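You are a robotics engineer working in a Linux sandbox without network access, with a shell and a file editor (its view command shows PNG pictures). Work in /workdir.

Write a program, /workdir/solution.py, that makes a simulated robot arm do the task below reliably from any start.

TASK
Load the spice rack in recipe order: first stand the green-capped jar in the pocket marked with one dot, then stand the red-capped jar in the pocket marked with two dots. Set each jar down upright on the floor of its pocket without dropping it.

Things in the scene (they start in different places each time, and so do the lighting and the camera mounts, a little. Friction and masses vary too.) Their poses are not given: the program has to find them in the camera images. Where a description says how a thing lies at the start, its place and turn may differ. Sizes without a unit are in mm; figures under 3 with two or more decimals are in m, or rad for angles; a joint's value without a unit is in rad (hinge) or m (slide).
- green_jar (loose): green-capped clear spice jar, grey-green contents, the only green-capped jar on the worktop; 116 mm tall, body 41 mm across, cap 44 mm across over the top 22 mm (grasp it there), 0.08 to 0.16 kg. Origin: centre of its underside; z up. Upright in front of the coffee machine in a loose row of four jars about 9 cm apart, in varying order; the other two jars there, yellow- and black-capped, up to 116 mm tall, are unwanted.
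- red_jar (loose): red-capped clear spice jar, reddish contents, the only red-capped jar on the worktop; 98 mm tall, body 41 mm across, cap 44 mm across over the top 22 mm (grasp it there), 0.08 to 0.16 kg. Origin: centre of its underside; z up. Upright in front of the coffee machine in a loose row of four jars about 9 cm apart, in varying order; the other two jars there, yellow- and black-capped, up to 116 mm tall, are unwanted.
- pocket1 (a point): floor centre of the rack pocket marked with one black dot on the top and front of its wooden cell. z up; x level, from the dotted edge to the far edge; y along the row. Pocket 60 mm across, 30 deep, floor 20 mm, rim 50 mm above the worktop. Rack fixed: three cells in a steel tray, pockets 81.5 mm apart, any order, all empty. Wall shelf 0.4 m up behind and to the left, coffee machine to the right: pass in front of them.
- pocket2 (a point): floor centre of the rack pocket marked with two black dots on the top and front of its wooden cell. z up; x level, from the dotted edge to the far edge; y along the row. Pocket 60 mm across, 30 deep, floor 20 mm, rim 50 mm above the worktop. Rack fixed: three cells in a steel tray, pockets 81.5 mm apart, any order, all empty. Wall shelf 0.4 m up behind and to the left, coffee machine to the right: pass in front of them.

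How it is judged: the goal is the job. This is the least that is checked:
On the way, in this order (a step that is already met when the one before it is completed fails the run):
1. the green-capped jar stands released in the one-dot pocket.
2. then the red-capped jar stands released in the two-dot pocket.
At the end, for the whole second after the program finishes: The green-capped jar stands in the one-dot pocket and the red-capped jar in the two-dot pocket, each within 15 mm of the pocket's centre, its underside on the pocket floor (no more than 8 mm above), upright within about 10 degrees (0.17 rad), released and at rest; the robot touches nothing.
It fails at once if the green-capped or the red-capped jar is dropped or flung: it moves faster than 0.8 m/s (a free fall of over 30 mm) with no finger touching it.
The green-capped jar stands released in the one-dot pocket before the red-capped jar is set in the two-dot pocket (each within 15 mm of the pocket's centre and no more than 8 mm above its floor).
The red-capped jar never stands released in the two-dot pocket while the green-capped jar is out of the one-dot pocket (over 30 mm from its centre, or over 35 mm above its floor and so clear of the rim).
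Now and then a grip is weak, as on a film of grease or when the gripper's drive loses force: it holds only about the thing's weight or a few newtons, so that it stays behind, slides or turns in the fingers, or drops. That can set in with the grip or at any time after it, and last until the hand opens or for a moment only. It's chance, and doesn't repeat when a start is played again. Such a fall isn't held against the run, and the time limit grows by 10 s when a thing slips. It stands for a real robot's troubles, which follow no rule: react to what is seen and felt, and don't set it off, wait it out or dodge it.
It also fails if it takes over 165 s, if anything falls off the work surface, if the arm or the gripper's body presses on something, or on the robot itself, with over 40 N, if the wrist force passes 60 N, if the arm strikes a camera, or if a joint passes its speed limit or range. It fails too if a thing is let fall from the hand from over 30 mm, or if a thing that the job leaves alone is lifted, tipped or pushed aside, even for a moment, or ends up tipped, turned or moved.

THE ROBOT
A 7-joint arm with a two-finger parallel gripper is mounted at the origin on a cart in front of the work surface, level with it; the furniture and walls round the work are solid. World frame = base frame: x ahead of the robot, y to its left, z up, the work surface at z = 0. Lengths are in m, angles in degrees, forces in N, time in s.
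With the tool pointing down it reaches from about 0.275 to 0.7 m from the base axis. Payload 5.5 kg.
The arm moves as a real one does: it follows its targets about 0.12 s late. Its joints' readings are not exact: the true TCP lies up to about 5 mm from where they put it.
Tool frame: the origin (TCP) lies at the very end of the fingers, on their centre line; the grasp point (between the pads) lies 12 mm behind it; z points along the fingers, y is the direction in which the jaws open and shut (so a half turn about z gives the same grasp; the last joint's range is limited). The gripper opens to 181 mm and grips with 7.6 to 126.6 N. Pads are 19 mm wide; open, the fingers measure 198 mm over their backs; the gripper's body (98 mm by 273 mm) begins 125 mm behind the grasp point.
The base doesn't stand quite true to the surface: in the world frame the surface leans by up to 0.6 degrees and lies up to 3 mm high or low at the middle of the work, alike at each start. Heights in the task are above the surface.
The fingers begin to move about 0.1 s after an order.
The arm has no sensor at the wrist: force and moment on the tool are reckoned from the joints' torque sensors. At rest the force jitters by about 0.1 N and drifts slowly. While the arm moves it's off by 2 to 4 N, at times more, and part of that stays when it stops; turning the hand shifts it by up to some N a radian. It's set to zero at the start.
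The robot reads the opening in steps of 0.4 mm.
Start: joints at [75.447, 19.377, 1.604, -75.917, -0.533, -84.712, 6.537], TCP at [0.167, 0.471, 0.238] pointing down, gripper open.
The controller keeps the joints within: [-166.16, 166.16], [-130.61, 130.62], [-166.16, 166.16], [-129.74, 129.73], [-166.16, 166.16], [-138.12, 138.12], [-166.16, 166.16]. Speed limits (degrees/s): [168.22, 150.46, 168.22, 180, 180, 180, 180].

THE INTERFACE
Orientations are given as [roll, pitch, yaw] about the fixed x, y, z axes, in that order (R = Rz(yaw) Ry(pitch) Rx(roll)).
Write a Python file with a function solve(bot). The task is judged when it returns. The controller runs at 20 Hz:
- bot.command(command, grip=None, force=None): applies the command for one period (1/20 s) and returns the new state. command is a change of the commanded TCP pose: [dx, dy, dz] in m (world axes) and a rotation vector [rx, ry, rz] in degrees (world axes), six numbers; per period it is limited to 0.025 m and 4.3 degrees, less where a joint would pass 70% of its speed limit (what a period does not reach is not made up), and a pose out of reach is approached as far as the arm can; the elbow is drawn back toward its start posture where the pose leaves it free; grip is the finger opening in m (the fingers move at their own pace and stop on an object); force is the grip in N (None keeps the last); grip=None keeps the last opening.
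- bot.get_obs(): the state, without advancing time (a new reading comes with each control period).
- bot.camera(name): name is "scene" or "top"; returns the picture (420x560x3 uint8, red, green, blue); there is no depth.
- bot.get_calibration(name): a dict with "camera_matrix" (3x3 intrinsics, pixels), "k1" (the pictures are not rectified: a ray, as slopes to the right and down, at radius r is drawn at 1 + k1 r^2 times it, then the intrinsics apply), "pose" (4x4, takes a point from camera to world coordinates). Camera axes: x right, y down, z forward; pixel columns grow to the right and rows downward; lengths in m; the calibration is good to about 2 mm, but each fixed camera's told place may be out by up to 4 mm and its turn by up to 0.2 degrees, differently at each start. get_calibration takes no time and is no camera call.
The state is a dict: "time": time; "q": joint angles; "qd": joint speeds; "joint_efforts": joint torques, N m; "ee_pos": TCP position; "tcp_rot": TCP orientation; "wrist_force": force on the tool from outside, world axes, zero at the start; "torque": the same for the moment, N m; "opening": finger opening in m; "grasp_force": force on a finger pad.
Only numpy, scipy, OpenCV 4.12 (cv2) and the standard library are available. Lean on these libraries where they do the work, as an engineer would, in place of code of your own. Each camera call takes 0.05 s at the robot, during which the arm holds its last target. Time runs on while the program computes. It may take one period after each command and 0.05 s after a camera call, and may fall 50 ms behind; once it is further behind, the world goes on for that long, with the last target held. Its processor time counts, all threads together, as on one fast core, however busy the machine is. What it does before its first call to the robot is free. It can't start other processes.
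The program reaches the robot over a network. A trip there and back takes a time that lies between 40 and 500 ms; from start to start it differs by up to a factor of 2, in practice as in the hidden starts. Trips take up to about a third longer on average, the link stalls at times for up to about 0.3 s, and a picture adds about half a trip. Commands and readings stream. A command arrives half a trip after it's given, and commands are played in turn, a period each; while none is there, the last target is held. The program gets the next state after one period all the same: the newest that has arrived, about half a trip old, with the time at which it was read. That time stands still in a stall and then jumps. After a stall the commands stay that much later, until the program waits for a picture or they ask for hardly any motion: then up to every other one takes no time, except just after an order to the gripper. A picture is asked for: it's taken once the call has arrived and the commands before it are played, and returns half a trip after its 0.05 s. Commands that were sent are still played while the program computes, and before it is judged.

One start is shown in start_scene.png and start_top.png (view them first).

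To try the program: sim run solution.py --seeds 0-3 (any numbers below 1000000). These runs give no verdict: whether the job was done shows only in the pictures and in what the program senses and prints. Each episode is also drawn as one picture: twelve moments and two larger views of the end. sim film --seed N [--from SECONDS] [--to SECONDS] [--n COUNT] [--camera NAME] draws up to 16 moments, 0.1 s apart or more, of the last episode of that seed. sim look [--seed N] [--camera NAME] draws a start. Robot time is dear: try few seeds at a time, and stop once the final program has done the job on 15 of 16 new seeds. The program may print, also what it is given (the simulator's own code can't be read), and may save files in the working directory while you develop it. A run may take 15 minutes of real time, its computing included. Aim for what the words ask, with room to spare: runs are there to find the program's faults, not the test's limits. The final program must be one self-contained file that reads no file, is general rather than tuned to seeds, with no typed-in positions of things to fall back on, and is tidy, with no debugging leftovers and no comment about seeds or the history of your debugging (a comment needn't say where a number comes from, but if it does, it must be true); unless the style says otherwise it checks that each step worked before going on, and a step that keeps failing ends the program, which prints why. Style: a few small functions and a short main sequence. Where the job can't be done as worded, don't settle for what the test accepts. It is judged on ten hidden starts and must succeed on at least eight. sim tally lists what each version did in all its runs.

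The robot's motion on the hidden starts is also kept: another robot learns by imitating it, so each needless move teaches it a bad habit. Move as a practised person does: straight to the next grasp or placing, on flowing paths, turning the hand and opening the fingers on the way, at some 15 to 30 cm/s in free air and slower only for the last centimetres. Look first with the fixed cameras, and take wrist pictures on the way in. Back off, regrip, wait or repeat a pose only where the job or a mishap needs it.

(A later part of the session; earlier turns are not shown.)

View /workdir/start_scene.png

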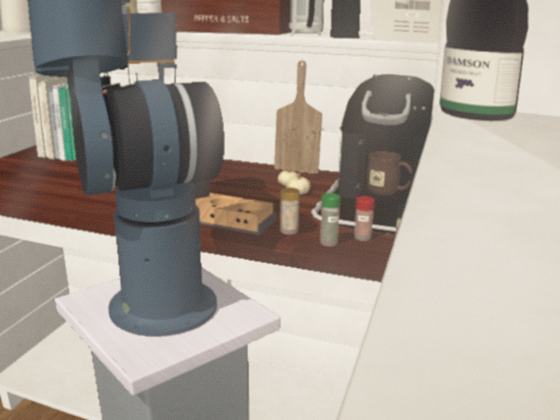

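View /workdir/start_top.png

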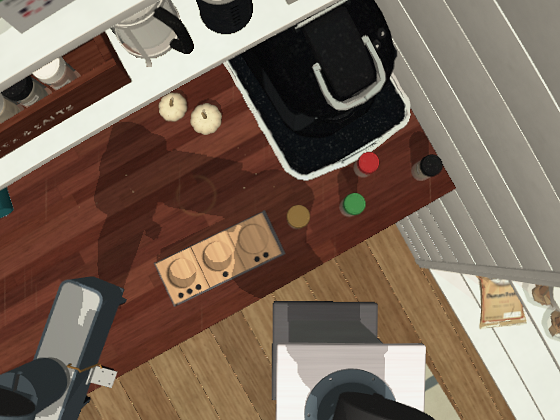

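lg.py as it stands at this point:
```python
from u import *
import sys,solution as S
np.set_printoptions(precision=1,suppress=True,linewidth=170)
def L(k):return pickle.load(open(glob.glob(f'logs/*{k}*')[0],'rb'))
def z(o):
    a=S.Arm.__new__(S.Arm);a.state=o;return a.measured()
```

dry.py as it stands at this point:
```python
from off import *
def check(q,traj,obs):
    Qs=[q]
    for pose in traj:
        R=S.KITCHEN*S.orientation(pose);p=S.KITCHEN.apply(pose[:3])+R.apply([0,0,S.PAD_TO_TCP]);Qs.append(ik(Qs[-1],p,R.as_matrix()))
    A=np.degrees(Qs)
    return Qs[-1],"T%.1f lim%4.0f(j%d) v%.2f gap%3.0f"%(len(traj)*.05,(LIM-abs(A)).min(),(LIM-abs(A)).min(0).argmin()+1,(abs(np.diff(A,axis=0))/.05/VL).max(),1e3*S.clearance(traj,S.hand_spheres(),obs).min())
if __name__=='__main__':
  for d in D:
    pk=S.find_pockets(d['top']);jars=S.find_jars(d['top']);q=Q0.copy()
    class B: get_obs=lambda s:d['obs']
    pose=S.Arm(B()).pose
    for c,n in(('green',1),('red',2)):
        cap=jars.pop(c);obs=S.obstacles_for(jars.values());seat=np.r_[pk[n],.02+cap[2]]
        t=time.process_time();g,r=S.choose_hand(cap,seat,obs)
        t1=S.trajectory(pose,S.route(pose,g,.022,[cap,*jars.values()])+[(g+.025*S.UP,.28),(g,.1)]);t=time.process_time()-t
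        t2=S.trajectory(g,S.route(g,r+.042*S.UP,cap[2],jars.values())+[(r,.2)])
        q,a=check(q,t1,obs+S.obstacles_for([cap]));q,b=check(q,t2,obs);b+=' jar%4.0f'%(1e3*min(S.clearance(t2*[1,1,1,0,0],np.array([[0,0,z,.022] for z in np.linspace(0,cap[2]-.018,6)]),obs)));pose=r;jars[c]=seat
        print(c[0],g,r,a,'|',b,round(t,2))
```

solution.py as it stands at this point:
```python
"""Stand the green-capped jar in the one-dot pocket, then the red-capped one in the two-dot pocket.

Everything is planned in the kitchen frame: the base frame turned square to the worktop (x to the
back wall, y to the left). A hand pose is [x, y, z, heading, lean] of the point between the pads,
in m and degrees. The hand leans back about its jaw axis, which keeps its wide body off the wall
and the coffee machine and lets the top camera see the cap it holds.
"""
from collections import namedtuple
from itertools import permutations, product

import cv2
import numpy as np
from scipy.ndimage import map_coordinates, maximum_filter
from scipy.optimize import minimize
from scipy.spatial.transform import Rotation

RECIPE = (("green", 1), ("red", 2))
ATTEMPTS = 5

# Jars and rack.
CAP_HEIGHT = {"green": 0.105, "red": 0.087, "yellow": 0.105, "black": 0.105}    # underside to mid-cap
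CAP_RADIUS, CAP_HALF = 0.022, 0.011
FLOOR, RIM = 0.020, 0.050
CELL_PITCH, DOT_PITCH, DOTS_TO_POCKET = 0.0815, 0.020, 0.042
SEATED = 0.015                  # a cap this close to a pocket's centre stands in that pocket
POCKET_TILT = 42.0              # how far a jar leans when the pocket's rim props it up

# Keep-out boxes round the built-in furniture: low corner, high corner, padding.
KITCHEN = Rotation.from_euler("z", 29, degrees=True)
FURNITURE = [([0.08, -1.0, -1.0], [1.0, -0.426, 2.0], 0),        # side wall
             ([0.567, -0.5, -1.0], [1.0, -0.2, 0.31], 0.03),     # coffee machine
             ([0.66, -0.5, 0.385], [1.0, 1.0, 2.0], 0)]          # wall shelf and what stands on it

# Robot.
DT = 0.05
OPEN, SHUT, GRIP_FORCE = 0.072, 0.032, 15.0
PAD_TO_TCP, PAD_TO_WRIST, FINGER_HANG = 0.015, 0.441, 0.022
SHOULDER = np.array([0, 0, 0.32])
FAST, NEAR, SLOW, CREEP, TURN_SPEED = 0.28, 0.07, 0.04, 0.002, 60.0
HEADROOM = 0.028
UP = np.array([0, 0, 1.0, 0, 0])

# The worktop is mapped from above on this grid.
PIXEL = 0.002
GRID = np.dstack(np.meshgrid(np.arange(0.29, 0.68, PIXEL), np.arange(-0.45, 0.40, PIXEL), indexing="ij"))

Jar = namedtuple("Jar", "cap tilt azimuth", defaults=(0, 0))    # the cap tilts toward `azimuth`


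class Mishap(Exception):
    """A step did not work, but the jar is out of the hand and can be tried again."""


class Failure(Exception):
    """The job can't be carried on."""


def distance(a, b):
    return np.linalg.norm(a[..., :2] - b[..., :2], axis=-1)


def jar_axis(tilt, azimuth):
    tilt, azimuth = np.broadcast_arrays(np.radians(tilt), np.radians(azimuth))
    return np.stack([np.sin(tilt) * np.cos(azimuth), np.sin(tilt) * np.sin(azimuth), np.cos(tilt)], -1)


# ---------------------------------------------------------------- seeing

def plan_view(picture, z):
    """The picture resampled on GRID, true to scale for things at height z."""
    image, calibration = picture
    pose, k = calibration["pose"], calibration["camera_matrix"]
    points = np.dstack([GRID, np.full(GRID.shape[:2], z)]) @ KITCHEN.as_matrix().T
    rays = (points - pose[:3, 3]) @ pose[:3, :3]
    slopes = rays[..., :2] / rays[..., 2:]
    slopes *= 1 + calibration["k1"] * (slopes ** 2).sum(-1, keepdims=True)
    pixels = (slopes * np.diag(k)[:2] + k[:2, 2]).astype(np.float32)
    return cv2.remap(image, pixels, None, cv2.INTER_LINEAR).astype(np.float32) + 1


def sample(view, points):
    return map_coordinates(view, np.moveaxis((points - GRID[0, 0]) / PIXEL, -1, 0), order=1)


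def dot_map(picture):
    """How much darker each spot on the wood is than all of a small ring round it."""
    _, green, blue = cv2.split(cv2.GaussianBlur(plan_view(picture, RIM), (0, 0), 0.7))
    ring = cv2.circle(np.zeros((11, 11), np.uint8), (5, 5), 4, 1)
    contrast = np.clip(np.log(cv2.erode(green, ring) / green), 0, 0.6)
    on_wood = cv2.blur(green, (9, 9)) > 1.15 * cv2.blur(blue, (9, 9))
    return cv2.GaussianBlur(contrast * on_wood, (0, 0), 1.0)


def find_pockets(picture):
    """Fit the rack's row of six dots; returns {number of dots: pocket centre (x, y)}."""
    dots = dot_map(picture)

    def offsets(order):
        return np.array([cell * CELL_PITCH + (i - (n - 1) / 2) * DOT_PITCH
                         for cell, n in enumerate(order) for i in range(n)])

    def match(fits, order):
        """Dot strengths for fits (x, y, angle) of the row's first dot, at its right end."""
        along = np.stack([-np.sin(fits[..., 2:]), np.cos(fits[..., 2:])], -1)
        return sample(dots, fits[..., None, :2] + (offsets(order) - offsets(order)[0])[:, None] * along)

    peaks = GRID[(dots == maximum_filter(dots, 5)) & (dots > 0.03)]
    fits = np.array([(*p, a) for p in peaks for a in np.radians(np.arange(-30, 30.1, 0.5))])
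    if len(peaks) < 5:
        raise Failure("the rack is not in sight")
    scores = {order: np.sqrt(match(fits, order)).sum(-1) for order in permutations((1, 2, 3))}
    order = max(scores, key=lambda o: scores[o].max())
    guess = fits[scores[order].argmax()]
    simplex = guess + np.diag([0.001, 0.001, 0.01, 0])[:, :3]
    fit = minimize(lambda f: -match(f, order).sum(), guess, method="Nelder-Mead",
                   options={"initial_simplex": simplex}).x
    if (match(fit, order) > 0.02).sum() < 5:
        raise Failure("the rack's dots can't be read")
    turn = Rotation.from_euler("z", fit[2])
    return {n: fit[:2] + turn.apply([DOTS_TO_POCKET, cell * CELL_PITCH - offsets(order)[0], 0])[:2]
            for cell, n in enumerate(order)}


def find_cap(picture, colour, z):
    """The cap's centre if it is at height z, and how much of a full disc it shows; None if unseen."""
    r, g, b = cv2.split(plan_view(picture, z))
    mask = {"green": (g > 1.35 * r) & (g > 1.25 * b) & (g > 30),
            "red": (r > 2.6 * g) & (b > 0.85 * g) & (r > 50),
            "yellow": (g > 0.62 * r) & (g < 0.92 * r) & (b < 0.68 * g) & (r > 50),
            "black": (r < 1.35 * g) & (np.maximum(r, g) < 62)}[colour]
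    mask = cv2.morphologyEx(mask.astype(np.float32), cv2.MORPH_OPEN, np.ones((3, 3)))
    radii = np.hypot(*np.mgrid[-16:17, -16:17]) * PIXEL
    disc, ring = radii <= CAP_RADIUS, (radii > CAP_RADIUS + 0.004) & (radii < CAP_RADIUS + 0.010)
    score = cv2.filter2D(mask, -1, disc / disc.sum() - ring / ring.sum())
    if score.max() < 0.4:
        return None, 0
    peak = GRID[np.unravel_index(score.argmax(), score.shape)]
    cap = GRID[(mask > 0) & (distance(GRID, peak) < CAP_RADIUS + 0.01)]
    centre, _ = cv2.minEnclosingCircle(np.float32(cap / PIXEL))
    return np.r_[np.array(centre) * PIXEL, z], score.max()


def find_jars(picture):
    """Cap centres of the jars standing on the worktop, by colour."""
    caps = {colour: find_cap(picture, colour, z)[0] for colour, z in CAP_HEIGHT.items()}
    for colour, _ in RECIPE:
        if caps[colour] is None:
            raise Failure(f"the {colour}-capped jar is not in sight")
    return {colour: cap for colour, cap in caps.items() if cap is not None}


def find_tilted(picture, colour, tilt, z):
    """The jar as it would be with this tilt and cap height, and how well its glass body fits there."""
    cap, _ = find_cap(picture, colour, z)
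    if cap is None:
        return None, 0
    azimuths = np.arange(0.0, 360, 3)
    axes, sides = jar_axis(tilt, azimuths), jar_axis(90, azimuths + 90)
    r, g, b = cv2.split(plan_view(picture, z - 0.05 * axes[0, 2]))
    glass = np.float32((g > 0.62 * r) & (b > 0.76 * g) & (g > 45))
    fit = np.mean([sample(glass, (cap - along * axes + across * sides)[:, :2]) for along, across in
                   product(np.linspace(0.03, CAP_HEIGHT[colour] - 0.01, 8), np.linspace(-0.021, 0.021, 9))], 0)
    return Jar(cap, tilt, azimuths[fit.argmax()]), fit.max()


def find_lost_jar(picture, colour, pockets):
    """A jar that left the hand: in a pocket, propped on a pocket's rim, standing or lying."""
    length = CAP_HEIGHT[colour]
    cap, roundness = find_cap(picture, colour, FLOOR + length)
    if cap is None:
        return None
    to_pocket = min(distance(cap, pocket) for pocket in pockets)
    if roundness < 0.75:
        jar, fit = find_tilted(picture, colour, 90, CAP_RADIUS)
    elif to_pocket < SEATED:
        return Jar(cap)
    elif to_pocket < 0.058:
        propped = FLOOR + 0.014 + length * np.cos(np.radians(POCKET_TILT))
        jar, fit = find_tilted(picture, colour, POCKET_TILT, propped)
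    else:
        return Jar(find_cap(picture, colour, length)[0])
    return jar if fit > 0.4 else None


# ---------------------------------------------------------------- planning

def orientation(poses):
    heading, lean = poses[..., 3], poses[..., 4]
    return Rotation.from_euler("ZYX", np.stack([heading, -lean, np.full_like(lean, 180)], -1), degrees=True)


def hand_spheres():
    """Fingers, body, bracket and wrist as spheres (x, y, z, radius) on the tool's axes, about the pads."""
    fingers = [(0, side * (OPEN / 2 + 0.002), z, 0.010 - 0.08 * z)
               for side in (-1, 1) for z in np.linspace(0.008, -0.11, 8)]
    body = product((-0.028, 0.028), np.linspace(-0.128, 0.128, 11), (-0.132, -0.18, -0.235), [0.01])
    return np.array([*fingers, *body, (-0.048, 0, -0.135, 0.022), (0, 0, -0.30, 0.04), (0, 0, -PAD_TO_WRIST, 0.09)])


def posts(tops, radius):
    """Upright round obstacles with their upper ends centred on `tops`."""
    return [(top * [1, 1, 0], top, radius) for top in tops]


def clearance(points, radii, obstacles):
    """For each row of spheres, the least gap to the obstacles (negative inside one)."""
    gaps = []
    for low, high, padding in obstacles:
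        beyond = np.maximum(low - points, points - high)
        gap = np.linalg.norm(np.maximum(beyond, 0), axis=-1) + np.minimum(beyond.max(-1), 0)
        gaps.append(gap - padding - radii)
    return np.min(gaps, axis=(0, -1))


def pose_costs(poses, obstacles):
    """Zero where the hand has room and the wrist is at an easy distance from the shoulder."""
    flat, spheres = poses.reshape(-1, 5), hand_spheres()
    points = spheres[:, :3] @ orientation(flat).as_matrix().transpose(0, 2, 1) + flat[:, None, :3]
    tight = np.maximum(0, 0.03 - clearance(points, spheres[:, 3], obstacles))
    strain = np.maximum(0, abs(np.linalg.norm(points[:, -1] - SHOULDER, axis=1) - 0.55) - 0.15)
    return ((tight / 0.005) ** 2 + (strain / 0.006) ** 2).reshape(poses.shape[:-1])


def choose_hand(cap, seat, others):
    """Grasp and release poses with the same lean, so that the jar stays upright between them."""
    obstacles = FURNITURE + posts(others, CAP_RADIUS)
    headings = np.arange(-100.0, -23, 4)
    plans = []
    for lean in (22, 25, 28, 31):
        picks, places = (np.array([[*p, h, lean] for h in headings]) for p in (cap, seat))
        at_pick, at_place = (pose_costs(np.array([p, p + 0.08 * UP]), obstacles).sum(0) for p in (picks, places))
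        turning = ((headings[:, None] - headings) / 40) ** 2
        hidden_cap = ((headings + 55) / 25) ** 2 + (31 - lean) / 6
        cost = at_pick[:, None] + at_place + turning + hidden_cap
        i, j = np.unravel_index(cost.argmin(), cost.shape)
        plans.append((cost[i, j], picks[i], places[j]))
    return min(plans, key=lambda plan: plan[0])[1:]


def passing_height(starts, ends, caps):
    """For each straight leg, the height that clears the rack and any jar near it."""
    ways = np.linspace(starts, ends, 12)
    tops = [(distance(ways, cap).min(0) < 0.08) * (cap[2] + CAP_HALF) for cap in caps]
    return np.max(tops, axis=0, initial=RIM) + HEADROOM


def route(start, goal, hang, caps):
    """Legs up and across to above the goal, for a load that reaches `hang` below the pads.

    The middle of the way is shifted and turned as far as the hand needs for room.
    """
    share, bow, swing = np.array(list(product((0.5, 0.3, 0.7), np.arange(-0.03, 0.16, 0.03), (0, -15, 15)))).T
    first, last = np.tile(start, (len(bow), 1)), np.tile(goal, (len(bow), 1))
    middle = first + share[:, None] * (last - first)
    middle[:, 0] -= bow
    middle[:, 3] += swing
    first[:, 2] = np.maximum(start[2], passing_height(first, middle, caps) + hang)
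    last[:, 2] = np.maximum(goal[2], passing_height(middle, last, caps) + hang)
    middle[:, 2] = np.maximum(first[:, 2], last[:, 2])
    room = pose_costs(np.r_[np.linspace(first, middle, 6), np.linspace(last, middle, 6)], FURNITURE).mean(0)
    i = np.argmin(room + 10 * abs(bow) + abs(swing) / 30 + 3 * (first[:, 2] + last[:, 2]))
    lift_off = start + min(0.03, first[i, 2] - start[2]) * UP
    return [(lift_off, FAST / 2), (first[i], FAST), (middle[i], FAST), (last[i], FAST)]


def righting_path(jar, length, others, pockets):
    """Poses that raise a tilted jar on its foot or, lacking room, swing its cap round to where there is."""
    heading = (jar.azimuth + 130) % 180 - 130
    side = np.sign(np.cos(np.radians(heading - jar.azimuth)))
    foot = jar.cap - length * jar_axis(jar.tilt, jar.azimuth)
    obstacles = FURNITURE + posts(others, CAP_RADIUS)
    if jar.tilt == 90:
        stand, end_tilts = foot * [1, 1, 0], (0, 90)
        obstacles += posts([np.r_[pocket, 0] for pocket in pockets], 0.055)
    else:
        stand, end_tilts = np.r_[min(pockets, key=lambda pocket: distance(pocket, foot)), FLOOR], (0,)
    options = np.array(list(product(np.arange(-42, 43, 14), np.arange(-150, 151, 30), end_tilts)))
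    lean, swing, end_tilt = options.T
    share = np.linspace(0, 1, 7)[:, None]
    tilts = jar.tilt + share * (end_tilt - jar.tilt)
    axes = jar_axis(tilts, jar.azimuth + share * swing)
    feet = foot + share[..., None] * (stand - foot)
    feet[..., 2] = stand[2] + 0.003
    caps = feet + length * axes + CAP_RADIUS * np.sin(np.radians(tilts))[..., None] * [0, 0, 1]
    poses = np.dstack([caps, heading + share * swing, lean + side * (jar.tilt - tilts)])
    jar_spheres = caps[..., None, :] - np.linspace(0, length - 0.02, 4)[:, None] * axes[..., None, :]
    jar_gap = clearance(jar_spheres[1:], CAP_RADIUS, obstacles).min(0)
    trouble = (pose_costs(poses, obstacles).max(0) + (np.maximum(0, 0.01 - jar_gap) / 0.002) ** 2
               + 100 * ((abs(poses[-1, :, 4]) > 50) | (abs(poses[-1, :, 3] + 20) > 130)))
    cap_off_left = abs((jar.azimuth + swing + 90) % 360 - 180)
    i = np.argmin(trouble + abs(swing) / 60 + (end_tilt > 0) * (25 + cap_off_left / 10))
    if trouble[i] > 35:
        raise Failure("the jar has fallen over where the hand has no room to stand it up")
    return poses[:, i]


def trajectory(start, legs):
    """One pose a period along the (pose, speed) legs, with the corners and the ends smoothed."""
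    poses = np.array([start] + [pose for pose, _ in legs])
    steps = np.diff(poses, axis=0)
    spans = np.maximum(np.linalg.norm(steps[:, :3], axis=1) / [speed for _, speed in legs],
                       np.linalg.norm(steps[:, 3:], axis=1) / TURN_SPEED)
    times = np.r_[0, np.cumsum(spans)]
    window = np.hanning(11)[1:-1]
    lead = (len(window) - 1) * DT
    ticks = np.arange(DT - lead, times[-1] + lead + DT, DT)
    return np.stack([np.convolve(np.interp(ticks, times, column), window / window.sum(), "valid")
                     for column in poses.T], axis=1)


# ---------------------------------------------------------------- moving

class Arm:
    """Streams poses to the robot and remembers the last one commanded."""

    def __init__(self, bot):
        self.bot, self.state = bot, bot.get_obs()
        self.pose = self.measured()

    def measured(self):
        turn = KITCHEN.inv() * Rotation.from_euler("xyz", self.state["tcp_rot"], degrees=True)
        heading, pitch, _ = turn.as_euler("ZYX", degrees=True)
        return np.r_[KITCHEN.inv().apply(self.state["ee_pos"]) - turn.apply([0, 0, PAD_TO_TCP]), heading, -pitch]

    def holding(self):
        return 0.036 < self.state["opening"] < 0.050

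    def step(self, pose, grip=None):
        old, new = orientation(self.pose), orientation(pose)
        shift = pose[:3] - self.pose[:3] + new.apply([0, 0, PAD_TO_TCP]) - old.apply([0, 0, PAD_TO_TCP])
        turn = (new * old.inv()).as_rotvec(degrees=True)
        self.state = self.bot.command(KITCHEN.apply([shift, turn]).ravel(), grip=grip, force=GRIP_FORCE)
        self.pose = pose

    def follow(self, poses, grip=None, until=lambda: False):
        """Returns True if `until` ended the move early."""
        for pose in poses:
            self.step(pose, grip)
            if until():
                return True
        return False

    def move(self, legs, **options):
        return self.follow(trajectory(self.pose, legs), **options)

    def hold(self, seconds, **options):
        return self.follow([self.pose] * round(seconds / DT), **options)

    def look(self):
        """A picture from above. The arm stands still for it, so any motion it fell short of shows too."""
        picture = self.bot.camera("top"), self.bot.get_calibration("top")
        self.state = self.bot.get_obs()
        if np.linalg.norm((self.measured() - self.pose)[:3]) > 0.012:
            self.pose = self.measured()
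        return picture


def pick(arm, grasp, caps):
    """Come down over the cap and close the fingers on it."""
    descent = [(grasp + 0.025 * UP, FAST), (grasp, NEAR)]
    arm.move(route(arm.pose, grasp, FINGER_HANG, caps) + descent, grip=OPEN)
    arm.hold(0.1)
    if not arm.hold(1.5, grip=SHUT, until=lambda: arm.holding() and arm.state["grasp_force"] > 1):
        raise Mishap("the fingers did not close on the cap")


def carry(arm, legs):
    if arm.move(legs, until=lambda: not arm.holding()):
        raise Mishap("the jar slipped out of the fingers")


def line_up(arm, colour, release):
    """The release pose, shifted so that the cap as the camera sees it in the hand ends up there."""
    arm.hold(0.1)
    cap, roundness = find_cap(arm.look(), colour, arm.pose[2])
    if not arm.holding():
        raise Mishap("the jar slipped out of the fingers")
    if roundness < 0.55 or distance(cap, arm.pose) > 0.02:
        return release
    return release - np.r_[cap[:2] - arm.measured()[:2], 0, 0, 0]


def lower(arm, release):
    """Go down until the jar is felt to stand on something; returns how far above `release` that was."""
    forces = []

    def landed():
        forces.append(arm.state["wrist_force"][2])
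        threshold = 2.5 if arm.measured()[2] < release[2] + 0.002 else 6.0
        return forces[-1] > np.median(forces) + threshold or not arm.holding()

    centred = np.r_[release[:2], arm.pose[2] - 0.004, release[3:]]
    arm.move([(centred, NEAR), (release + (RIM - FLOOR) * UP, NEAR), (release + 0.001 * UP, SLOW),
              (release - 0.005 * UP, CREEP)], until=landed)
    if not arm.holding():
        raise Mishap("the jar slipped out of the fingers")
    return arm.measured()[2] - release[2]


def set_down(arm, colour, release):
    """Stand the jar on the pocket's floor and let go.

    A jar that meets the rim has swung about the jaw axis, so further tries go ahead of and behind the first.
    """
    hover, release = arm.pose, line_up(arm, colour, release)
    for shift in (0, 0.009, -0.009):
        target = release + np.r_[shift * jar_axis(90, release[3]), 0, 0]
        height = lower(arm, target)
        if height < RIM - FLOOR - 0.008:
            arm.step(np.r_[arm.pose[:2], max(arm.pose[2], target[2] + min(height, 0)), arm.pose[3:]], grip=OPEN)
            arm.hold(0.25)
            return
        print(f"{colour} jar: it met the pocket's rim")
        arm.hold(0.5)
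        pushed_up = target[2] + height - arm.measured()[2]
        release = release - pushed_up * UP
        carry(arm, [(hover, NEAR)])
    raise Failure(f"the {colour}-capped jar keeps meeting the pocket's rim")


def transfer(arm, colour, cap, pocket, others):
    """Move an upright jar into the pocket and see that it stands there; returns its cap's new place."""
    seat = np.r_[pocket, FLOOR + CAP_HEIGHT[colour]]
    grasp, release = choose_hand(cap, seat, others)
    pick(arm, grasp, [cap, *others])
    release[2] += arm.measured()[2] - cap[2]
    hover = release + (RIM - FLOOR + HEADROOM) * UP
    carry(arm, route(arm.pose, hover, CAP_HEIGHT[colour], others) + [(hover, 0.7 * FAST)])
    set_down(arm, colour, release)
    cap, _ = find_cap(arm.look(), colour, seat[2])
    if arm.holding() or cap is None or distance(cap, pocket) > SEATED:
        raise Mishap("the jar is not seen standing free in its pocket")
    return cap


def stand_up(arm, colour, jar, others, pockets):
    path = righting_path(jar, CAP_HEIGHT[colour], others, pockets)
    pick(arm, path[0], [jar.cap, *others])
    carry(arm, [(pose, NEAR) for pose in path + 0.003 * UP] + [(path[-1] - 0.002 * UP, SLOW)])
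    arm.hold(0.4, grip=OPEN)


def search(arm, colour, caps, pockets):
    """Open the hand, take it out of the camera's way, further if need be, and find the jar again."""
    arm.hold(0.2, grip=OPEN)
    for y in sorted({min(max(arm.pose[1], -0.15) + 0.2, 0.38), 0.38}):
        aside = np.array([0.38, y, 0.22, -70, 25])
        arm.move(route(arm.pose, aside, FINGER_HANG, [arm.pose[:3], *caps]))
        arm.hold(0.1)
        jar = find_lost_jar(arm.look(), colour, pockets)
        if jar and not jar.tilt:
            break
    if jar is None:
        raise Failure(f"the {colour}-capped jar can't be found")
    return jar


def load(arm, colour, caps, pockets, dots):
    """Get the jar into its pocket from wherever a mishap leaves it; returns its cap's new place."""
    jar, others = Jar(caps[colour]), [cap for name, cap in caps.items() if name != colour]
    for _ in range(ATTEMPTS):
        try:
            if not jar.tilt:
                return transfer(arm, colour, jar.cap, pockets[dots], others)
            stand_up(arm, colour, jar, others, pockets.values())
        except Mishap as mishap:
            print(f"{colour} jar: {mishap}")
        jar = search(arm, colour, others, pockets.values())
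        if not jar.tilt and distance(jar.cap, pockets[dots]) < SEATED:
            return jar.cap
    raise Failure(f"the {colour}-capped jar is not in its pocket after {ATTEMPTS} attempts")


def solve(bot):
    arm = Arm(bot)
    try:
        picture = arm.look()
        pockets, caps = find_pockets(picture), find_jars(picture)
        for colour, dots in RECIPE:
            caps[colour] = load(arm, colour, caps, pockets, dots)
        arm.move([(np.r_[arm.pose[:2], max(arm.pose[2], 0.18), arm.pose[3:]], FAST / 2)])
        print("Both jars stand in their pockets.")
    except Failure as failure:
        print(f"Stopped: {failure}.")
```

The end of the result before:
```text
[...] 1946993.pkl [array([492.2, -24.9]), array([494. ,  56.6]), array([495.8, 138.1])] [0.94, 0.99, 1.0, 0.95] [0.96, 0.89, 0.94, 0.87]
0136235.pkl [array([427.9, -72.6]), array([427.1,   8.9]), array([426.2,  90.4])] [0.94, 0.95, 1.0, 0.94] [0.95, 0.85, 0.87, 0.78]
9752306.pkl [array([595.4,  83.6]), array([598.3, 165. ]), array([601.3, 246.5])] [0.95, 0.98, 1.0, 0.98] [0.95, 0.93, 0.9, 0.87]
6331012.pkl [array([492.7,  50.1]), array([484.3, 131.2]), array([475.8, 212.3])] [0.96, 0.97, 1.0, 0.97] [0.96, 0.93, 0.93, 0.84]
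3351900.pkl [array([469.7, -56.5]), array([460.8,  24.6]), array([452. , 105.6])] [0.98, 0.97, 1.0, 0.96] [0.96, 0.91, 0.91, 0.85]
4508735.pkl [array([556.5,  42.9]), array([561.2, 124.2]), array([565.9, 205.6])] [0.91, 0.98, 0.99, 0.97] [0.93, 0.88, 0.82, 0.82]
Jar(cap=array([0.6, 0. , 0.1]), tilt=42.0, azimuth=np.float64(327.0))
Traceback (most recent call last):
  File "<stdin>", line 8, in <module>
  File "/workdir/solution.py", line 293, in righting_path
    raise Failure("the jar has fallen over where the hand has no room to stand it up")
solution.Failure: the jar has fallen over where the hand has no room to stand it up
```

```bash
cd /workdir; python3 - <<'E'
s=open('solution.py').read()
a=s.index("    to_pocket = min(");b=s.index("# ---------------------------------------------------------------- planning")
s=s[:a]+'''    lying, fit = find_tilted(picture, colour, 90, CAP_RADIUS)
    if roundness < 0.85 and fit > 0.55:
        return lying
    if roundness < 0.65:
        return None
    to_pocket = min(distance(cap, pocket) for pocket in pockets)
    if to_pocket < SEATED:
        return Jar(cap)
    if to_pocket > 0.058:
        return Jar(find_cap(picture, colour, length)[0])
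    propped, fit = find_tilted(picture, colour, POCKET_TILT, FLOOR + 0.014 + length * jar_axis(POCKET_TILT, 0)[2])
    return propped if fit > 0.4 else None


'''+s[b:]
s=s.replace("np.arange(-42, 43, 14)","np.arange(-42, 43, 7)").replace("4]) > 50)","4]) > 64)")
open('solution.py','w').write(s)
E
python3 - <<'E'
from lg import *
from dry import *
import time
log,pics=L('9195690');pk=S.find_pockets(pics[0][2:]);jar=S.find_lost_jar(pics[6][2:],'red',pk.values());print(jar)
def tr(jar,pks):
    try:
        p=S.righting_path(jar,.087,[],pks)
    except S.Failure: return '   --    '
    st=np.array([.38,.2,.22,-70,25]);q=Q0.copy()
    t=S.trajectory(np.array([.374,.331,.253,41.5,0]),[(st,.2)]+S.route(st,p[0],.022,[])+[(x,.07) for x in p])
    q,m=check(q,t,S.FURNITURE);m=m.replace('lim',' ').replace('(',' ').split()
    return ('U' if abs(p[-1,4]-p[0,4])>1 else 's')+'%3s %s'%(m[1],m[3][1:])
for pos in[(.56,.04),(.6,.15),(.48,.1),(.43,-.05)]:
    pos=np.array(pos);print('lean',pos,[tr(S.Jar(np.r_[pos+.044*S.jar_axis(90,a)[:2],.099],42,a),[pos]) for a in range(0,360,45)])
for pos in[(.39,-.25),(.42,-.12),(.38,0),(.38,.15),(.55,-.05)]:
    print('lie',pos,[tr(S.Jar(np.r_[pos+.044*S.jar_axis(90,a)[:2],.022],90,a),[np.array([.52,.15])]) for a in range(0,360,45)])
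E
```

```text
Jar(cap=array([0.58 , 0.019, 0.099]), tilt=42.0, azimuth=np.float64(327.0))
Traceback (most recent call last):
  File "<stdin>", line 14, in <module>
  File "<stdin>", line 11, in tr
  File "/workdir/dry.py", line 7, in check
    return Qs[-1],"T%.1f lim%4.0f(j%d) v%.2f gap%3.0f"%(len(traj)*.05,(LIM-abs(A)).min(),(LIM-abs(A)).min(0).argmin()+1,(abs(np.diff(A,axis=0))/.05/VL).max(),1e3*S.clearance(traj,S.hand_spheres(),obs).min())
                                                                                                                                                                  ~~~~~~~~~~~^^^^^^^^^^^^^^^^^^^^^^^^^^^
  File "/workdir/solution.py", line 210, in clearance
    beyond = np.maximum(low - points, points - high)
                        ~~~~^~~~~~~~
ValueError: operands could not be broadcast together with shapes (3,) (96,5)
```

```bash
cd /workdir; python3 - <<'E'
s=open('dry.py').read()
s=s.replace("def check(","def clr(P,sp,obs):return S.clearance(sp[:,:3]@S.orientation(P).as_matrix().transpose(0,2,1)+P[:,None,:3],sp[:,3],obs)\nS.obstacles_for=lambda j:S.FURNITURE+S.posts(j,.022)\ndef check(").replace("S.clearance(traj","clr(traj").replace("S.clearance(t2","clr(t2").replace("choose_hand(cap,seat,obs)","choose_hand(cap,seat,list(jars.values()))")
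open('dry.py','w').write(s)
E
cat > rt.py <<'E'
from lg import *
from dry import *
def tr(jar,pks):
    try:
        p=S.righting_path(jar,.087,[],pks)
    except S.Failure: return '    --     '
    st=np.array([.38,.2,.22,-70,25]);q=Q0.copy()
    t=S.trajectory(np.array([.374,.331,.253,41.5,0]),[(st,.2)]+S.route(st,p[0],.022,[])+[(x,.07) for x in p])
    t=np.r_[t,S.trajectory(p[-1],S.route(p[-1],np.array([.38,min(max(p[-1,1],-.15)+.2,.38),.22,-70,25]),.022,[p[-1,:3]]))]
    q,m=check(q,t,S.FURNITURE);m=m.replace('lim',' ').replace('(',' ').replace('gap',' ').split()
    return ('U' if abs(p[-1,4]-p[0,4])>1 else 's')+'%3s %s%3s'%(m[1],m[3][1:],m[4])
for pos in[(.56,.04),(.6,.15),(.48,.1),(.43,-.05)]:
    pos=np.array(pos);print('lean',pos*1e3,[tr(S.Jar(np.r_[pos+.044*S.jar_axis(90,a)[:2],.099],42,a),[pos]) for a in range(0,360,45)])
for pos in[(.39,-.25),(.42,-.12),(.38,0),(.38,.15),(.55,-.09)]:
    print('lie',np.array(pos)*1e3,[tr(S.Jar(np.r_[pos+.044*S.jar_axis(90,a)[:2],.022],90,a),[np.array([.52,.15])]) for a in range(0,360,45)])
E
python3 rt.py
```

```text
lean [560.  40.] ['U 20 0.60 69', 'U 19 0.66 34', 'U 30 0.43-26', 'U 14 0.74-14', 'U 12 0.74  5', 'U  1 1.98 10', 'U 22 0.43  5', 'U 15 0.62 27']
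lean [600. 150.] ['U 21 0.69 56', 'U 23 0.58 24', '    --     ', '    --     ', '    --     ', '    --     ', '    --     ', 'U 22 0.49 19']
lean [480. 100.] ['U 20 0.66 67', 'U -2 1.49 55', 'U 32 0.51 35', 'U 13 0.70 42', 'U 12 0.62 42', 'U 14 0.74 13', 'U 32 0.48 43', 'U 13 0.64 51']
lean [430. -50.] ['U 14 0.72 45', 'U 18 0.62 12', 'U 26 0.58 59', 'U 17 0.62 20', 'U 14 0.84 29', 'U  8 1.04 28', 'U 28 0.51 56', 'U 20 0.68 55']
lie [ 390. -250.] ['s  6 0.88 28', 's 10 1.21 19', 's  8 0.43 39', 's 23 0.75 44', 's 17 0.76 38', 's 15 0.95 25', 's 19 0.43  9', 's 10 1.08 19']
lie [ 420. -120.] ['s 24 0.79 35', 's -6 0.93 33', 's 28 0.43 30', 's 29 0.63 41', 's 25 0.77 43', 's 17 0.76 28', 's 15 0.43 22', 's 10 0.75 18']
lie [380.   0.] ['s 12 0.68 39', 's 23 0.59 47', 'U 13 0.52  9', 's 32 0.70 33', 's 18 0.68105', 's 26 0.62 38', 'U 11 0.54 23', 's 19 0.61 81']
lie [380. 150.] ['s 26 0.57 39', 'U  6 0.66 12', 'U 16 0.63 54', 'U  4 0.54 76', 's 26 0.56 76', 's 28 0.59 38', 'U 12 0.59 75', 'U  3 0.62 12']
lie [550. -90.] ['    --     ', '    --     ', 's 31 0.43 20', 's 25 0.43 20', 's 19 0.76 26', '    --     ', 's 26 0.43 20', 's 28 0.43 12']
```

```bash
cd /workdir; python3 - <<'E'
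s=open('solution.py').read()
a=s.index("def righting_path");b=s.index("def trajectory")
s=s[:a]+'''def righting_path(jar, length, others, pockets):
    """Poses that raise a tilted jar onto its foot or, lacking room, lay it where there is more."""
    heading = (jar.azimuth + 130) % 180 - 130
    side = np.sign(np.cos(np.radians(heading - jar.azimuth)))
    foot = jar.cap - length * jar_axis(jar.tilt, jar.azimuth)
    obstacles = FURNITURE + posts(others, CAP_RADIUS)
    if jar.tilt == 90:
        obstacles += posts([np.r_[pocket, 0] for pocket in pockets], 0.055)
        ends = [(*spot, 0, tilt) for tilt in (0, 90)
                for spot in (foot[:2], (OPEN_STRIP, foot[1] + 0.1), (OPEN_STRIP, foot[1] + 0.2))]
    else:
        ends = [(*min(pockets, key=lambda pocket: distance(pocket, foot)), FLOOR, 0)]
    options = np.array([(*end, lean, swing) for end, lean, swing in
                        product(ends, range(-42, 43, 14), range(-180, 181, 30))])
    stand, (end_tilt, lean, swing) = options[:, :3], options[:, 3:].T

    share = np.linspace(0, 1, 7)[:, None]
    tilts = jar.tilt + share * (end_tilt - jar.tilt)
    axes = jar_axis(tilts, jar.azimuth + share * swing)
    caps = foot + share[..., None] * (stand - foot) + length * axes
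    caps[..., 2] = stand[:, 2] + length * axes[..., 2] + CAP_RADIUS * np.sin(np.radians(tilts)) + 0.003
    poses = np.dstack([caps, heading + share * swing, lean + side * (jar.tilt - tilts)])

    jar_spheres = caps[..., None, :] - np.linspace(0, length - 0.02, 4)[:, None] * axes[..., None, :]
    jar_gap = clearance(jar_spheres[1:], CAP_RADIUS, obstacles).min(0)
    overturned = (abs(poses[-1, :, 4]) > 64) | (abs(poses[-1, :, 3] + 20) > 130)
    trouble = pose_costs(poses, obstacles).max(0) + (np.maximum(0, 0.01 - jar_gap) / 0.002) ** 2 + 100 * overturned
    cap_from_left = abs((jar.azimuth + swing + 90) % 360 - 180)
    unfinished = (end_tilt > 0) * (25 + cap_from_left / 10 + 50 * np.maximum(0, -stand[:, 1]))
    i = np.argmin(trouble + unfinished + abs(swing) / 60 + 10 * distance(stand, foot))
    if trouble[i] > 35:
        raise Failure("the jar has fallen over where the hand has no room to stand it up")
    return poses[:, i]


'''+s[b:]
s=s.replace('''# Robot.
''','''OPEN_STRIP = 0.38               # along this x the hand is well clear of all three

# Robot.
''').replace("on it\n\nOPEN_STRIP","on it\nOPEN_STRIP").replace("aside = np.array([0.38,","aside = np.array([OPEN_STRIP,")
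s=s.replace('''    spans = np.maximum(np.linalg.norm(steps[:, :3], axis=1) / [speed for _, speed in legs],
                       np.linalg.norm(steps[:, 3:], axis=1) / TURN_SPEED)
''','''    speeds = np.array([speed for _, speed in legs])
    spans = np.maximum(np.linalg.norm(steps[:, :3], axis=1) / speeds,
                       np.linalg.norm(steps[:, 3:] / TURN_SPEEDS, axis=1) / np.sqrt(speeds / FAST))
''').replace("FAST, NEAR, SLOW, CREEP, TURN_SPEED = 0.28, 0.07, 0.04, 0.002, 60.0","FAST, NEAR, SLOW, CREEP = 0.28, 0.07, 0.04, 0.002\nTURN_SPEEDS = (60.0, 35.0)      # of heading and lean on a fast leg")
open('solution.py','w').write(s)
E
python3 rt.py; python3 dry.py | cut -c75-
```

```text
lean [560.  40.] ['U 20 0.60 69', 'U 18 0.66 33', 'U 30 0.35-26', 'U 12 0.47-14', '    --     ', 'U  1 2.00 10', 'U 22 0.35  5', 'U 13 0.38 26']
lean [600. 150.] ['U 22 0.56 46', 'U 23 0.58 24', '    --     ', '    --     ', '    --     ', '    --     ', '    --     ', 'U 28 0.35 11']
lean [480. 100.] ['U 19 0.54 58', 'U -2 1.48 53', 'U 32 0.35 35', 'U 10 0.54 61', 'U 12 0.61 41', 'U 14 0.74 13', 'U 32 0.35 43', 'U 11 0.49 50']
lean [430. -50.] ['U 13 0.66 38', 'U 16 0.57 12', 'U 25 0.38 82', 'U 14 0.54 16', 'U 20 0.69 26', 'U 19 0.66 30', 'U 27 0.35 46', 'U 19 0.57 46']
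lie [ 390. -250.] ['s 13 0.85 20', 's 11 1.09 19', 's  8 0.35 39', 's 21 0.54 70', 's 21 0.75 38', 's 20 0.72 18', 's 14 0.35  9', 's 13 0.74 20']
lie [ 420. -120.] ['s 11 0.84 27', 's -5 0.99 26', 'U 19 0.35 33', 's 19 0.57 62', 's 19 0.65 67', 'U-62 0.83 29', 's  4 0.35 36', 's 20 0.55 27']
lie [380.   0.] ['s 12 0.56 39', 'U  6 0.51 11', 'U 13 0.35 47', 's 24 0.46 35', 's 20 0.55124', 's 26 0.53 38', 'U  8 0.41 23', 's 16 0.53105']
lie [380. 150.] ['s 26 0.47 39', 'U-16 2.39 12', 'U 16 0.35 54', 'U  4 0.35 76', 's 28 0.45104', 's 28 0.47 38', 'U 10 0.35 74', 'U -2 0.39 12']
lie [550. -90.] ['    --     ', '    --     ', 'U 32 0.35 20', 'U 10 0.35 39', 's 18 0.76 26', '    --     ', 's  5 0.35 16', 's 14 0.77 12']
    31.   ] T3.0 lim  10(j4) v0.31 gap  6 | T2.9 lim  10(j4) v0.26 gap 29 jar  20 0.03
    31.   ] T2.2 lim  10(j4) v0.23 gap  6 | T1.7 lim  10(j4) v0.19 gap 44 jar 119 0.03
    31.   ] T2.7 lim   9(j4) v0.38 gap  6 | T1.9 lim   9(j4) v0.22 gap 50 jar 112 0.03
-48.     22.   ] T2.8 lim  19(j4) v0.25 gap  6 | T3.6 lim  19(j4) v0.26 gap 15 jar  18 0.03
    22.   ] T3.0 lim  17(j4) v0.19 gap  6 | T2.6 lim  17(j4) v0.37 gap 31 jar  21 0.03
    31.   ] T2.7 lim  12(j4) v0.22 gap  6 | T3.5 lim  12(j4) v0.27 gap 27 jar  19 0.03
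    25.   ] T3.1 lim  18(j4) v0.19 gap  6 | T2.5 lim  18(j4) v0.45 gap 26 jar  50 0.03
    31.   ] T1.9 lim  22(j4) v0.20 gap  6 | T1.7 lim  23(j4) v0.35 gap 27 jar  38 0.03
    31.   ] T3.0 lim   9(j4) v0.31 gap  6 | T2.5 lim   9(j4) v0.27 gap 31 jar  13 0.03
    31.   ] T2.8 lim   7(j4) v0.49 gap  5 | T3.6 lim  13(j4) v0.42 gap  5 jar  13 0.03
    31.   ] T3.2 lim  11(j4) v0.33 gap  6 | T3.2 lim  12(j4) v0.27 gap 31 jar  13 0.03
    31.   ] T2.0 lim  10(j4) v0.17 gap  6 | T1.6 lim  10(j4) v0.26 gap 46 jar 119 0.03
    22.   ] T2.9 lim  14(j4) v0.20 gap  6 | T2.3 lim  13(j4) v0.36 gap 16 jar  34 0.03
    25.   ] T2.5 lim  13(j4) v0.29 gap  6 | T2.4 lim  15(j4) v0.38 gap 28 jar  36 0.03
    31.   ] T2.9 lim  11(j4) v0.32 gap  6 | T2.1 lim  11(j4) v0.20 gap 47 jar  37 0.03
    31.   ] T2.7 lim  13(j4) v0.23 gap  6 | T3.5 lim  13(j4) v0.22 gap  4 jar  27 0.03
    25.   ] T3.2 lim  17(j4) v0.19 gap  6 | T2.9 lim  17(j4) v0.47 gap 21 jar  13 0.03
    22.   ] T2.4 lim  12(j4) v0.23 gap  6 | T2.4 lim  12(j4) v0.28 gap 12 jar  18 0.03
    31.   ] T2.7 lim  20(j4) v0.35 gap  6 | T1.8 lim  20(j4) v0.20 gap 64 jar  99 0.03
    22.   ] T2.8 lim  13(j4) v0.39 gap  6 | T2.7 lim  14(j4) v0.32 gap 30 jar  38 0.03
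    31.   ] T2.9 lim   9(j4) v0.36 gap  6 | T2.1 lim  10(j4) v0.20 gap 49 jar 125 0.03
    22.   ] T2.9 lim  14(j4) v0.32 gap  6 | T2.8 lim  14(j4) v0.27 gap 17 jar  31 0.03
    22.   ] T2.9 lim  14(j4) v0.21 gap  6 | T2.6 lim  14(j4) v0.28 gap 18 jar  36 0.03
    25.   ] T2.7 lim  13(j4) v0.24 gap  6 | T3.5 lim  13(j4) v0.28 gap 32 jar  17 0.03
    25.   ] T2.9 lim  14(j4) v0.22 gap  6 | T2.8 lim  14(j4) v0.28 gap 12 jar  31 0.03
    31.   ] T2.3 lim  11(j4) v0.19 gap  6 | T1.8 lim  11(j4) v0.21 gap 40 jar  52 0.03
    31.   ] T3.2 lim  10(j4) v0.33 gap  6 | T3.2 lim  11(j4) v0.28 gap 28 jar  20 0.03
    22.   ] T2.7 lim  12(j4) v0.23 gap  6 | T2.7 lim  12(j4) v0.28 gap 18 jar  22 0.03
```

```bash
cd /workdir; cat > fault.txt <<'E'

_carry,_line_up,_set_down,_flj,_rp=carry,line_up,set_down,find_lost_jar,righting_path
_done=[]
def find_lost_jar(*a):
    j=_flj(*a);print('  found',j);return j
def righting_path(*a):
    p=_rp(*a);print('  path',p[0].round(3),p[-1].round(3));return p
def carry(arm,legs):
    if MODE=='behind' and not _done:
        _done.append(1);tr=trajectory(arm.pose,legs)
        arm.hold(.1,grip=.06);arm.follow(tr[:6],grip=.06);arm.follow(tr[6:],grip=SHUT,until=lambda:arm.state['opening']<.036);raise Mishap('TEST behind')
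    if MODE.startswith('lie') and not _done:
        _done.append(1);L=.105;p=arm.pose.copy();h=float(MODE[3:]);foot=np.array([.38,-.02,0.])
        up=np.r_[foot[:2],.26,h,45];_carry(arm,[(np.r_[p[:2],.26,p[3:]],FAST),(np.r_[foot[:2],.26,-80,p[4]],FAST)])
        # hand heading -80, lean p4 -> lean p4-90 lays the cap toward the heading
        ps=[np.r_[foot+L*jar_axis(t,-80)*[0,0,1]+[0,0,.003+.022*np.sin(np.radians(t))],-80,p[4]-t] for t in(0,30,60,90)]
        ps=[q+[0,.14,0,0,0] for q in ps]
        _carry(arm,[(ps[0]+.1*UP,FAST)]+[(q,.1) for q in ps]);arm.hold(.5);arm.hold(.5,grip=OPEN);raise Mishap('TEST lie')
    _carry(arm,legs)
def line_up(arm,colour,release):
    r=_line_up(arm,colour,release)
    if MODE=='rim' and not _done:
        _done.append(1);r=r+np.r_[.014*jar_axis(90,r[3]),0,0]
    return r
def set_down(arm,colour,release):
    if MODE=='lean' and not _done:
        _done.append(1);r=_line_up(arm,colour,release);L=.105;d=jar_axis(90,r[3])
        ps=[np.r_[r[:3]-[0,0,L]+L*jar_axis(t,r[3])-d*.011*t/35+[0,0,.003+.02*np.sin(np.radians(t))],r[3],r[4]-t] for t in(0,10,20,30)]
        _carry(arm,[(np.r_[r[:2],arm.pose[2:]],SLOW)]+[(q,SLOW) for q in ps]);arm.hold(.3);arm.hold(.6,grip=OPEN);raise Mishap('TEST lean')
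    _set_down(arm,colour,release)
E
cat > ft.sh <<'E'
(cat solution.py; echo "MODE='$1'"; cat fault.txt wrap.txt) > dev_$1.py; sim run dev_$1.py --seeds $2
E
sh ft.sh behind 1; sh ft.sh rim 0; sh ft.sh lean 8; sh ft.sh lie-80 7
```

```text
seed 1: ran (28.21 s, 0.17 s of it while the program computed)
  peaks (forces smoothed over 0.04 s; joint_speed as a share of its limit): {'wrist_N': 19.03, 'joint_speed': 0.31}
  printed:
    /workdir/logs/1799222619060246162.pkl
    green jar: TEST behind
      found Jar(cap=array([ 0.403, -0.212,  0.105]), tilt=0, azimuth=0)
    Both jars stand in their pockets.
seed 1 drawn, picture: /workdir/pics/film_31_1.png
1 run
seed 0: ran (34.36 s, 0.15 s of it while the program computed)
  peaks (forces smoothed over 0.04 s; joint_speed as a share of its limit): {'wrist_N': 33.37, 'joint_speed': 0.38}
  printed:
    /workdir/logs/1799222638235612147.pkl
    green jar: it met the pocket's rim
    green jar: it met the pocket's rim
    Both jars stand in their pockets.
seed 0 drawn, picture: /workdir/pics/film_32_0.png
1 run
seed 8: ran (18.29 s, 0.5 s of it while the program computed)
  peaks (forces smoothed over 0.04 s; joint_speed as a share of its limit): {'wrist_N': 19.09, 'joint_speed': 0.42}
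  printed:
    /workdir/logs/1799222662975257752.pkl
    green jar: TEST lean
      found Jar(cap=array([0.53123285, 0.06482191, 0.022     ]), tilt=90, azimuth=np.float64(303.0))
      found Jar(cap=array([0.53123285, 0.06482191, 0.022     ]), tilt=90, azimuth=np.float64(303.0))
    Stopped: the jar has fallen over where the hand has no room to stand it up.
seed 8 drawn, picture: /workdir/pics/film_33_8.png
1 run
seed 7: ran (35.73 s, 0.18 s of it while the program computed)
  peaks (forces smoothed over 0.04 s; joint_speed as a share of its limit): {'wrist_N': 26.54, 'joint_speed': 0.37}
  printed:
    /workdir/logs/1799222680506067701.pkl
    green jar: the jar slipped out of the fingers
      found Jar(cap=array([0.374     , 0.14064999, 0.105     ]), tilt=0, azimuth=0)
    Both jars stand in their pockets.
seed 7 drawn, picture: /workdir/pics/film_34_7.png
1 run
```

```bash
cd /workdir; cat > pv.py <<'E'
from lg import *
ims=[]
for k in sys.argv[1:]:
    log,pics=L(k)
    for p in pics[1:]:
        if p[1]=='top':ims.append(cv2.resize(ortho(*p[2:],.05,.3,.68,-.3,.34),None,fx=.8,fy=.8))
ims+=[ims[0]*0]*(-len(ims)%3)
cv2.imwrite('pics/a.png',np.vstack([np.hstack(ims[i:i+3]) for i in range(0,len(ims),3)])[...,::-1])
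E
python3 pv.py 5257752 6067701; python3 - <<'E'
from lg import *
log,pics=L('6067701')
for o,c,g in log[130:230:3]:print('%.2f'%o['time'],(z(o)*[1e3,1e3,1e3,1,1]),o['wrist_force'],'%.1f %.1f'%(o['opening']*1e3,o['grasp_force']),g)
E
```

View /workdir/pics/a.png

```text
7.08 [379.5 110.6 206.  -79.7  31.3] [-4.2 -3.3  0.8] 43.7 15.0 None
7.23 [382.1 121.8 192.3 -80.   31. ] [-4.4 -1.6  2.1] 43.7 15.0 None
7.38 [381.3 123.1 177.4 -80.   30.8] [-4.4 -2.7  2. ] 43.7 15.0 None
7.53 [380.5 122.4 162.4 -79.9  30.9] [-4.3 -3.4  0.4] 43.7 15.0 None
7.67 [380.4 120.9 147.1 -80.   31. ] [-2.8 -2.5  1.8] 43.7 15.0 None
7.83 [380.  120.7 131.1 -80.   31. ] [-3.4 -2.6 -0.1] 43.7 15.0 None
7.97 [380.1 120.6 117.9 -79.8  30.9] [-3.8 -2.8  0.4] 43.7 15.0 None
8.13 [378.6 121.3 107.4 -79.6  29.5] [-5.1 -3.5 -1.6] 43.7 15.0 None
8.28 [379.1 119.9 106.4 -79.8  26.7] [-3.5 -5.9  2.3] 43.7 15.0 None
8.43 [379.7 120.1 106.9 -79.9  23.6] [-3.1 -5.4  4.7] 43.7 15.0 None
8.57 [379.9 120.1 106.7 -80.   20.5] [-2.5 -5.7  7.5] 43.7 15.0 None
8.73 [379.9 120.1 106.4 -80.   17.2] [-2.2 -5.   7.3] 43.7 15.0 None
8.88 [380.  120.2 106.  -80.   14. ] [-2.1 -4.6  6.5] 43.7 15.0 None
9.03 [379.9 120.3 105.7 -80.   10.9] [-2.2 -3.   7.2] 43.7 15.0 None
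9.18 [379.9 120.3 105.5 -80.    7.9] [-2.8 -3.2  6.4] 43.3 15.0 None
9.33 [380.  120.  105.1 -80.    4.6] [-3.  -4.6  6.3] 43.3 15.0 None
9.47 [380.3 119.4 104.6 -80.1   1.6] [-5.  -4.1 18. ] 43.3 15.0 None
9.62 [381.2 118.5 103.1 -80.3  -1.5] [-5.1 -2.1 27.3] 43.3 15.0 None
9.78 [381.5 117.5 100.7 -80.4  -4.6] [-5.4 -4.2 25.8] 43.3 15.0 None
9.93 [382.1 118.   99.1 -80.4  -7.8] [-4.5 -4.6 24.8] 43.3 14.9 None
10.08 [383.1 117.9  95.4 -80.4 -11.1] [-5.  -3.3 26. ] 43.0 14.8 None
10.23 [380.5 117.3  90.9 -80.4 -14.2] [-3.5 -1.7 19.9] 41.5 14.2 None
10.38 [379.2 116.7  86.8 -80.5 -17.2] [ 0.5 -7.1 23.1] 39.4 14.7 None
10.53 [379.  116.3  83.7 -80.5 -20.3] [ 0.2 -6.7 24.2] 38.3 15.1 None
10.68 [378.7 116.5  80.4 -80.6 -23.4] [ 1.2 -7.5 23. ] 36.9 15.0 None
10.82 [378.4 116.7  77.2 -80.6 -26.4] [ 0.1 -7.4 21.1] 34.8 14.6 0.072
10.98 [378.1 116.5  72.4 -80.6 -29.6] [-1.3 -4.4 -0.5] 32.3 0.4 0.072
11.12 [377.5 116.7  67.4 -80.6 -32.5] [-1.5 -5.4 -0.9] 31.9 0.1 None
11.28 [377.3 116.3  61.9 -80.9 -35.3] [-1.  -6.4 -2.5] 32.3 0.0 None
11.37 [377.5 117.1  60.8 -80.8 -35.9] [-0.7 -7.  -2.2] 45.4 0.0 None
11.37 [377.5 117.1  60.8 -80.8 -35.9] [-0.7 -7.  -2.2] 45.4 0.0 None
11.72 [380.2 122.4  70.3 -80.1 -36.5] [-1.4 -6.2 -1.6] 72.1 0.0 None
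11.88 [381.1 120.9  73.4 -79.9 -36.2] [-1.5 -5.3 -3.1] 72.1 0.0 None
12.03 [378.4 120.9  83.6 -80.4 -36.4] [-1.3 -5.8 -3.8] 72.1 0.0 None
```

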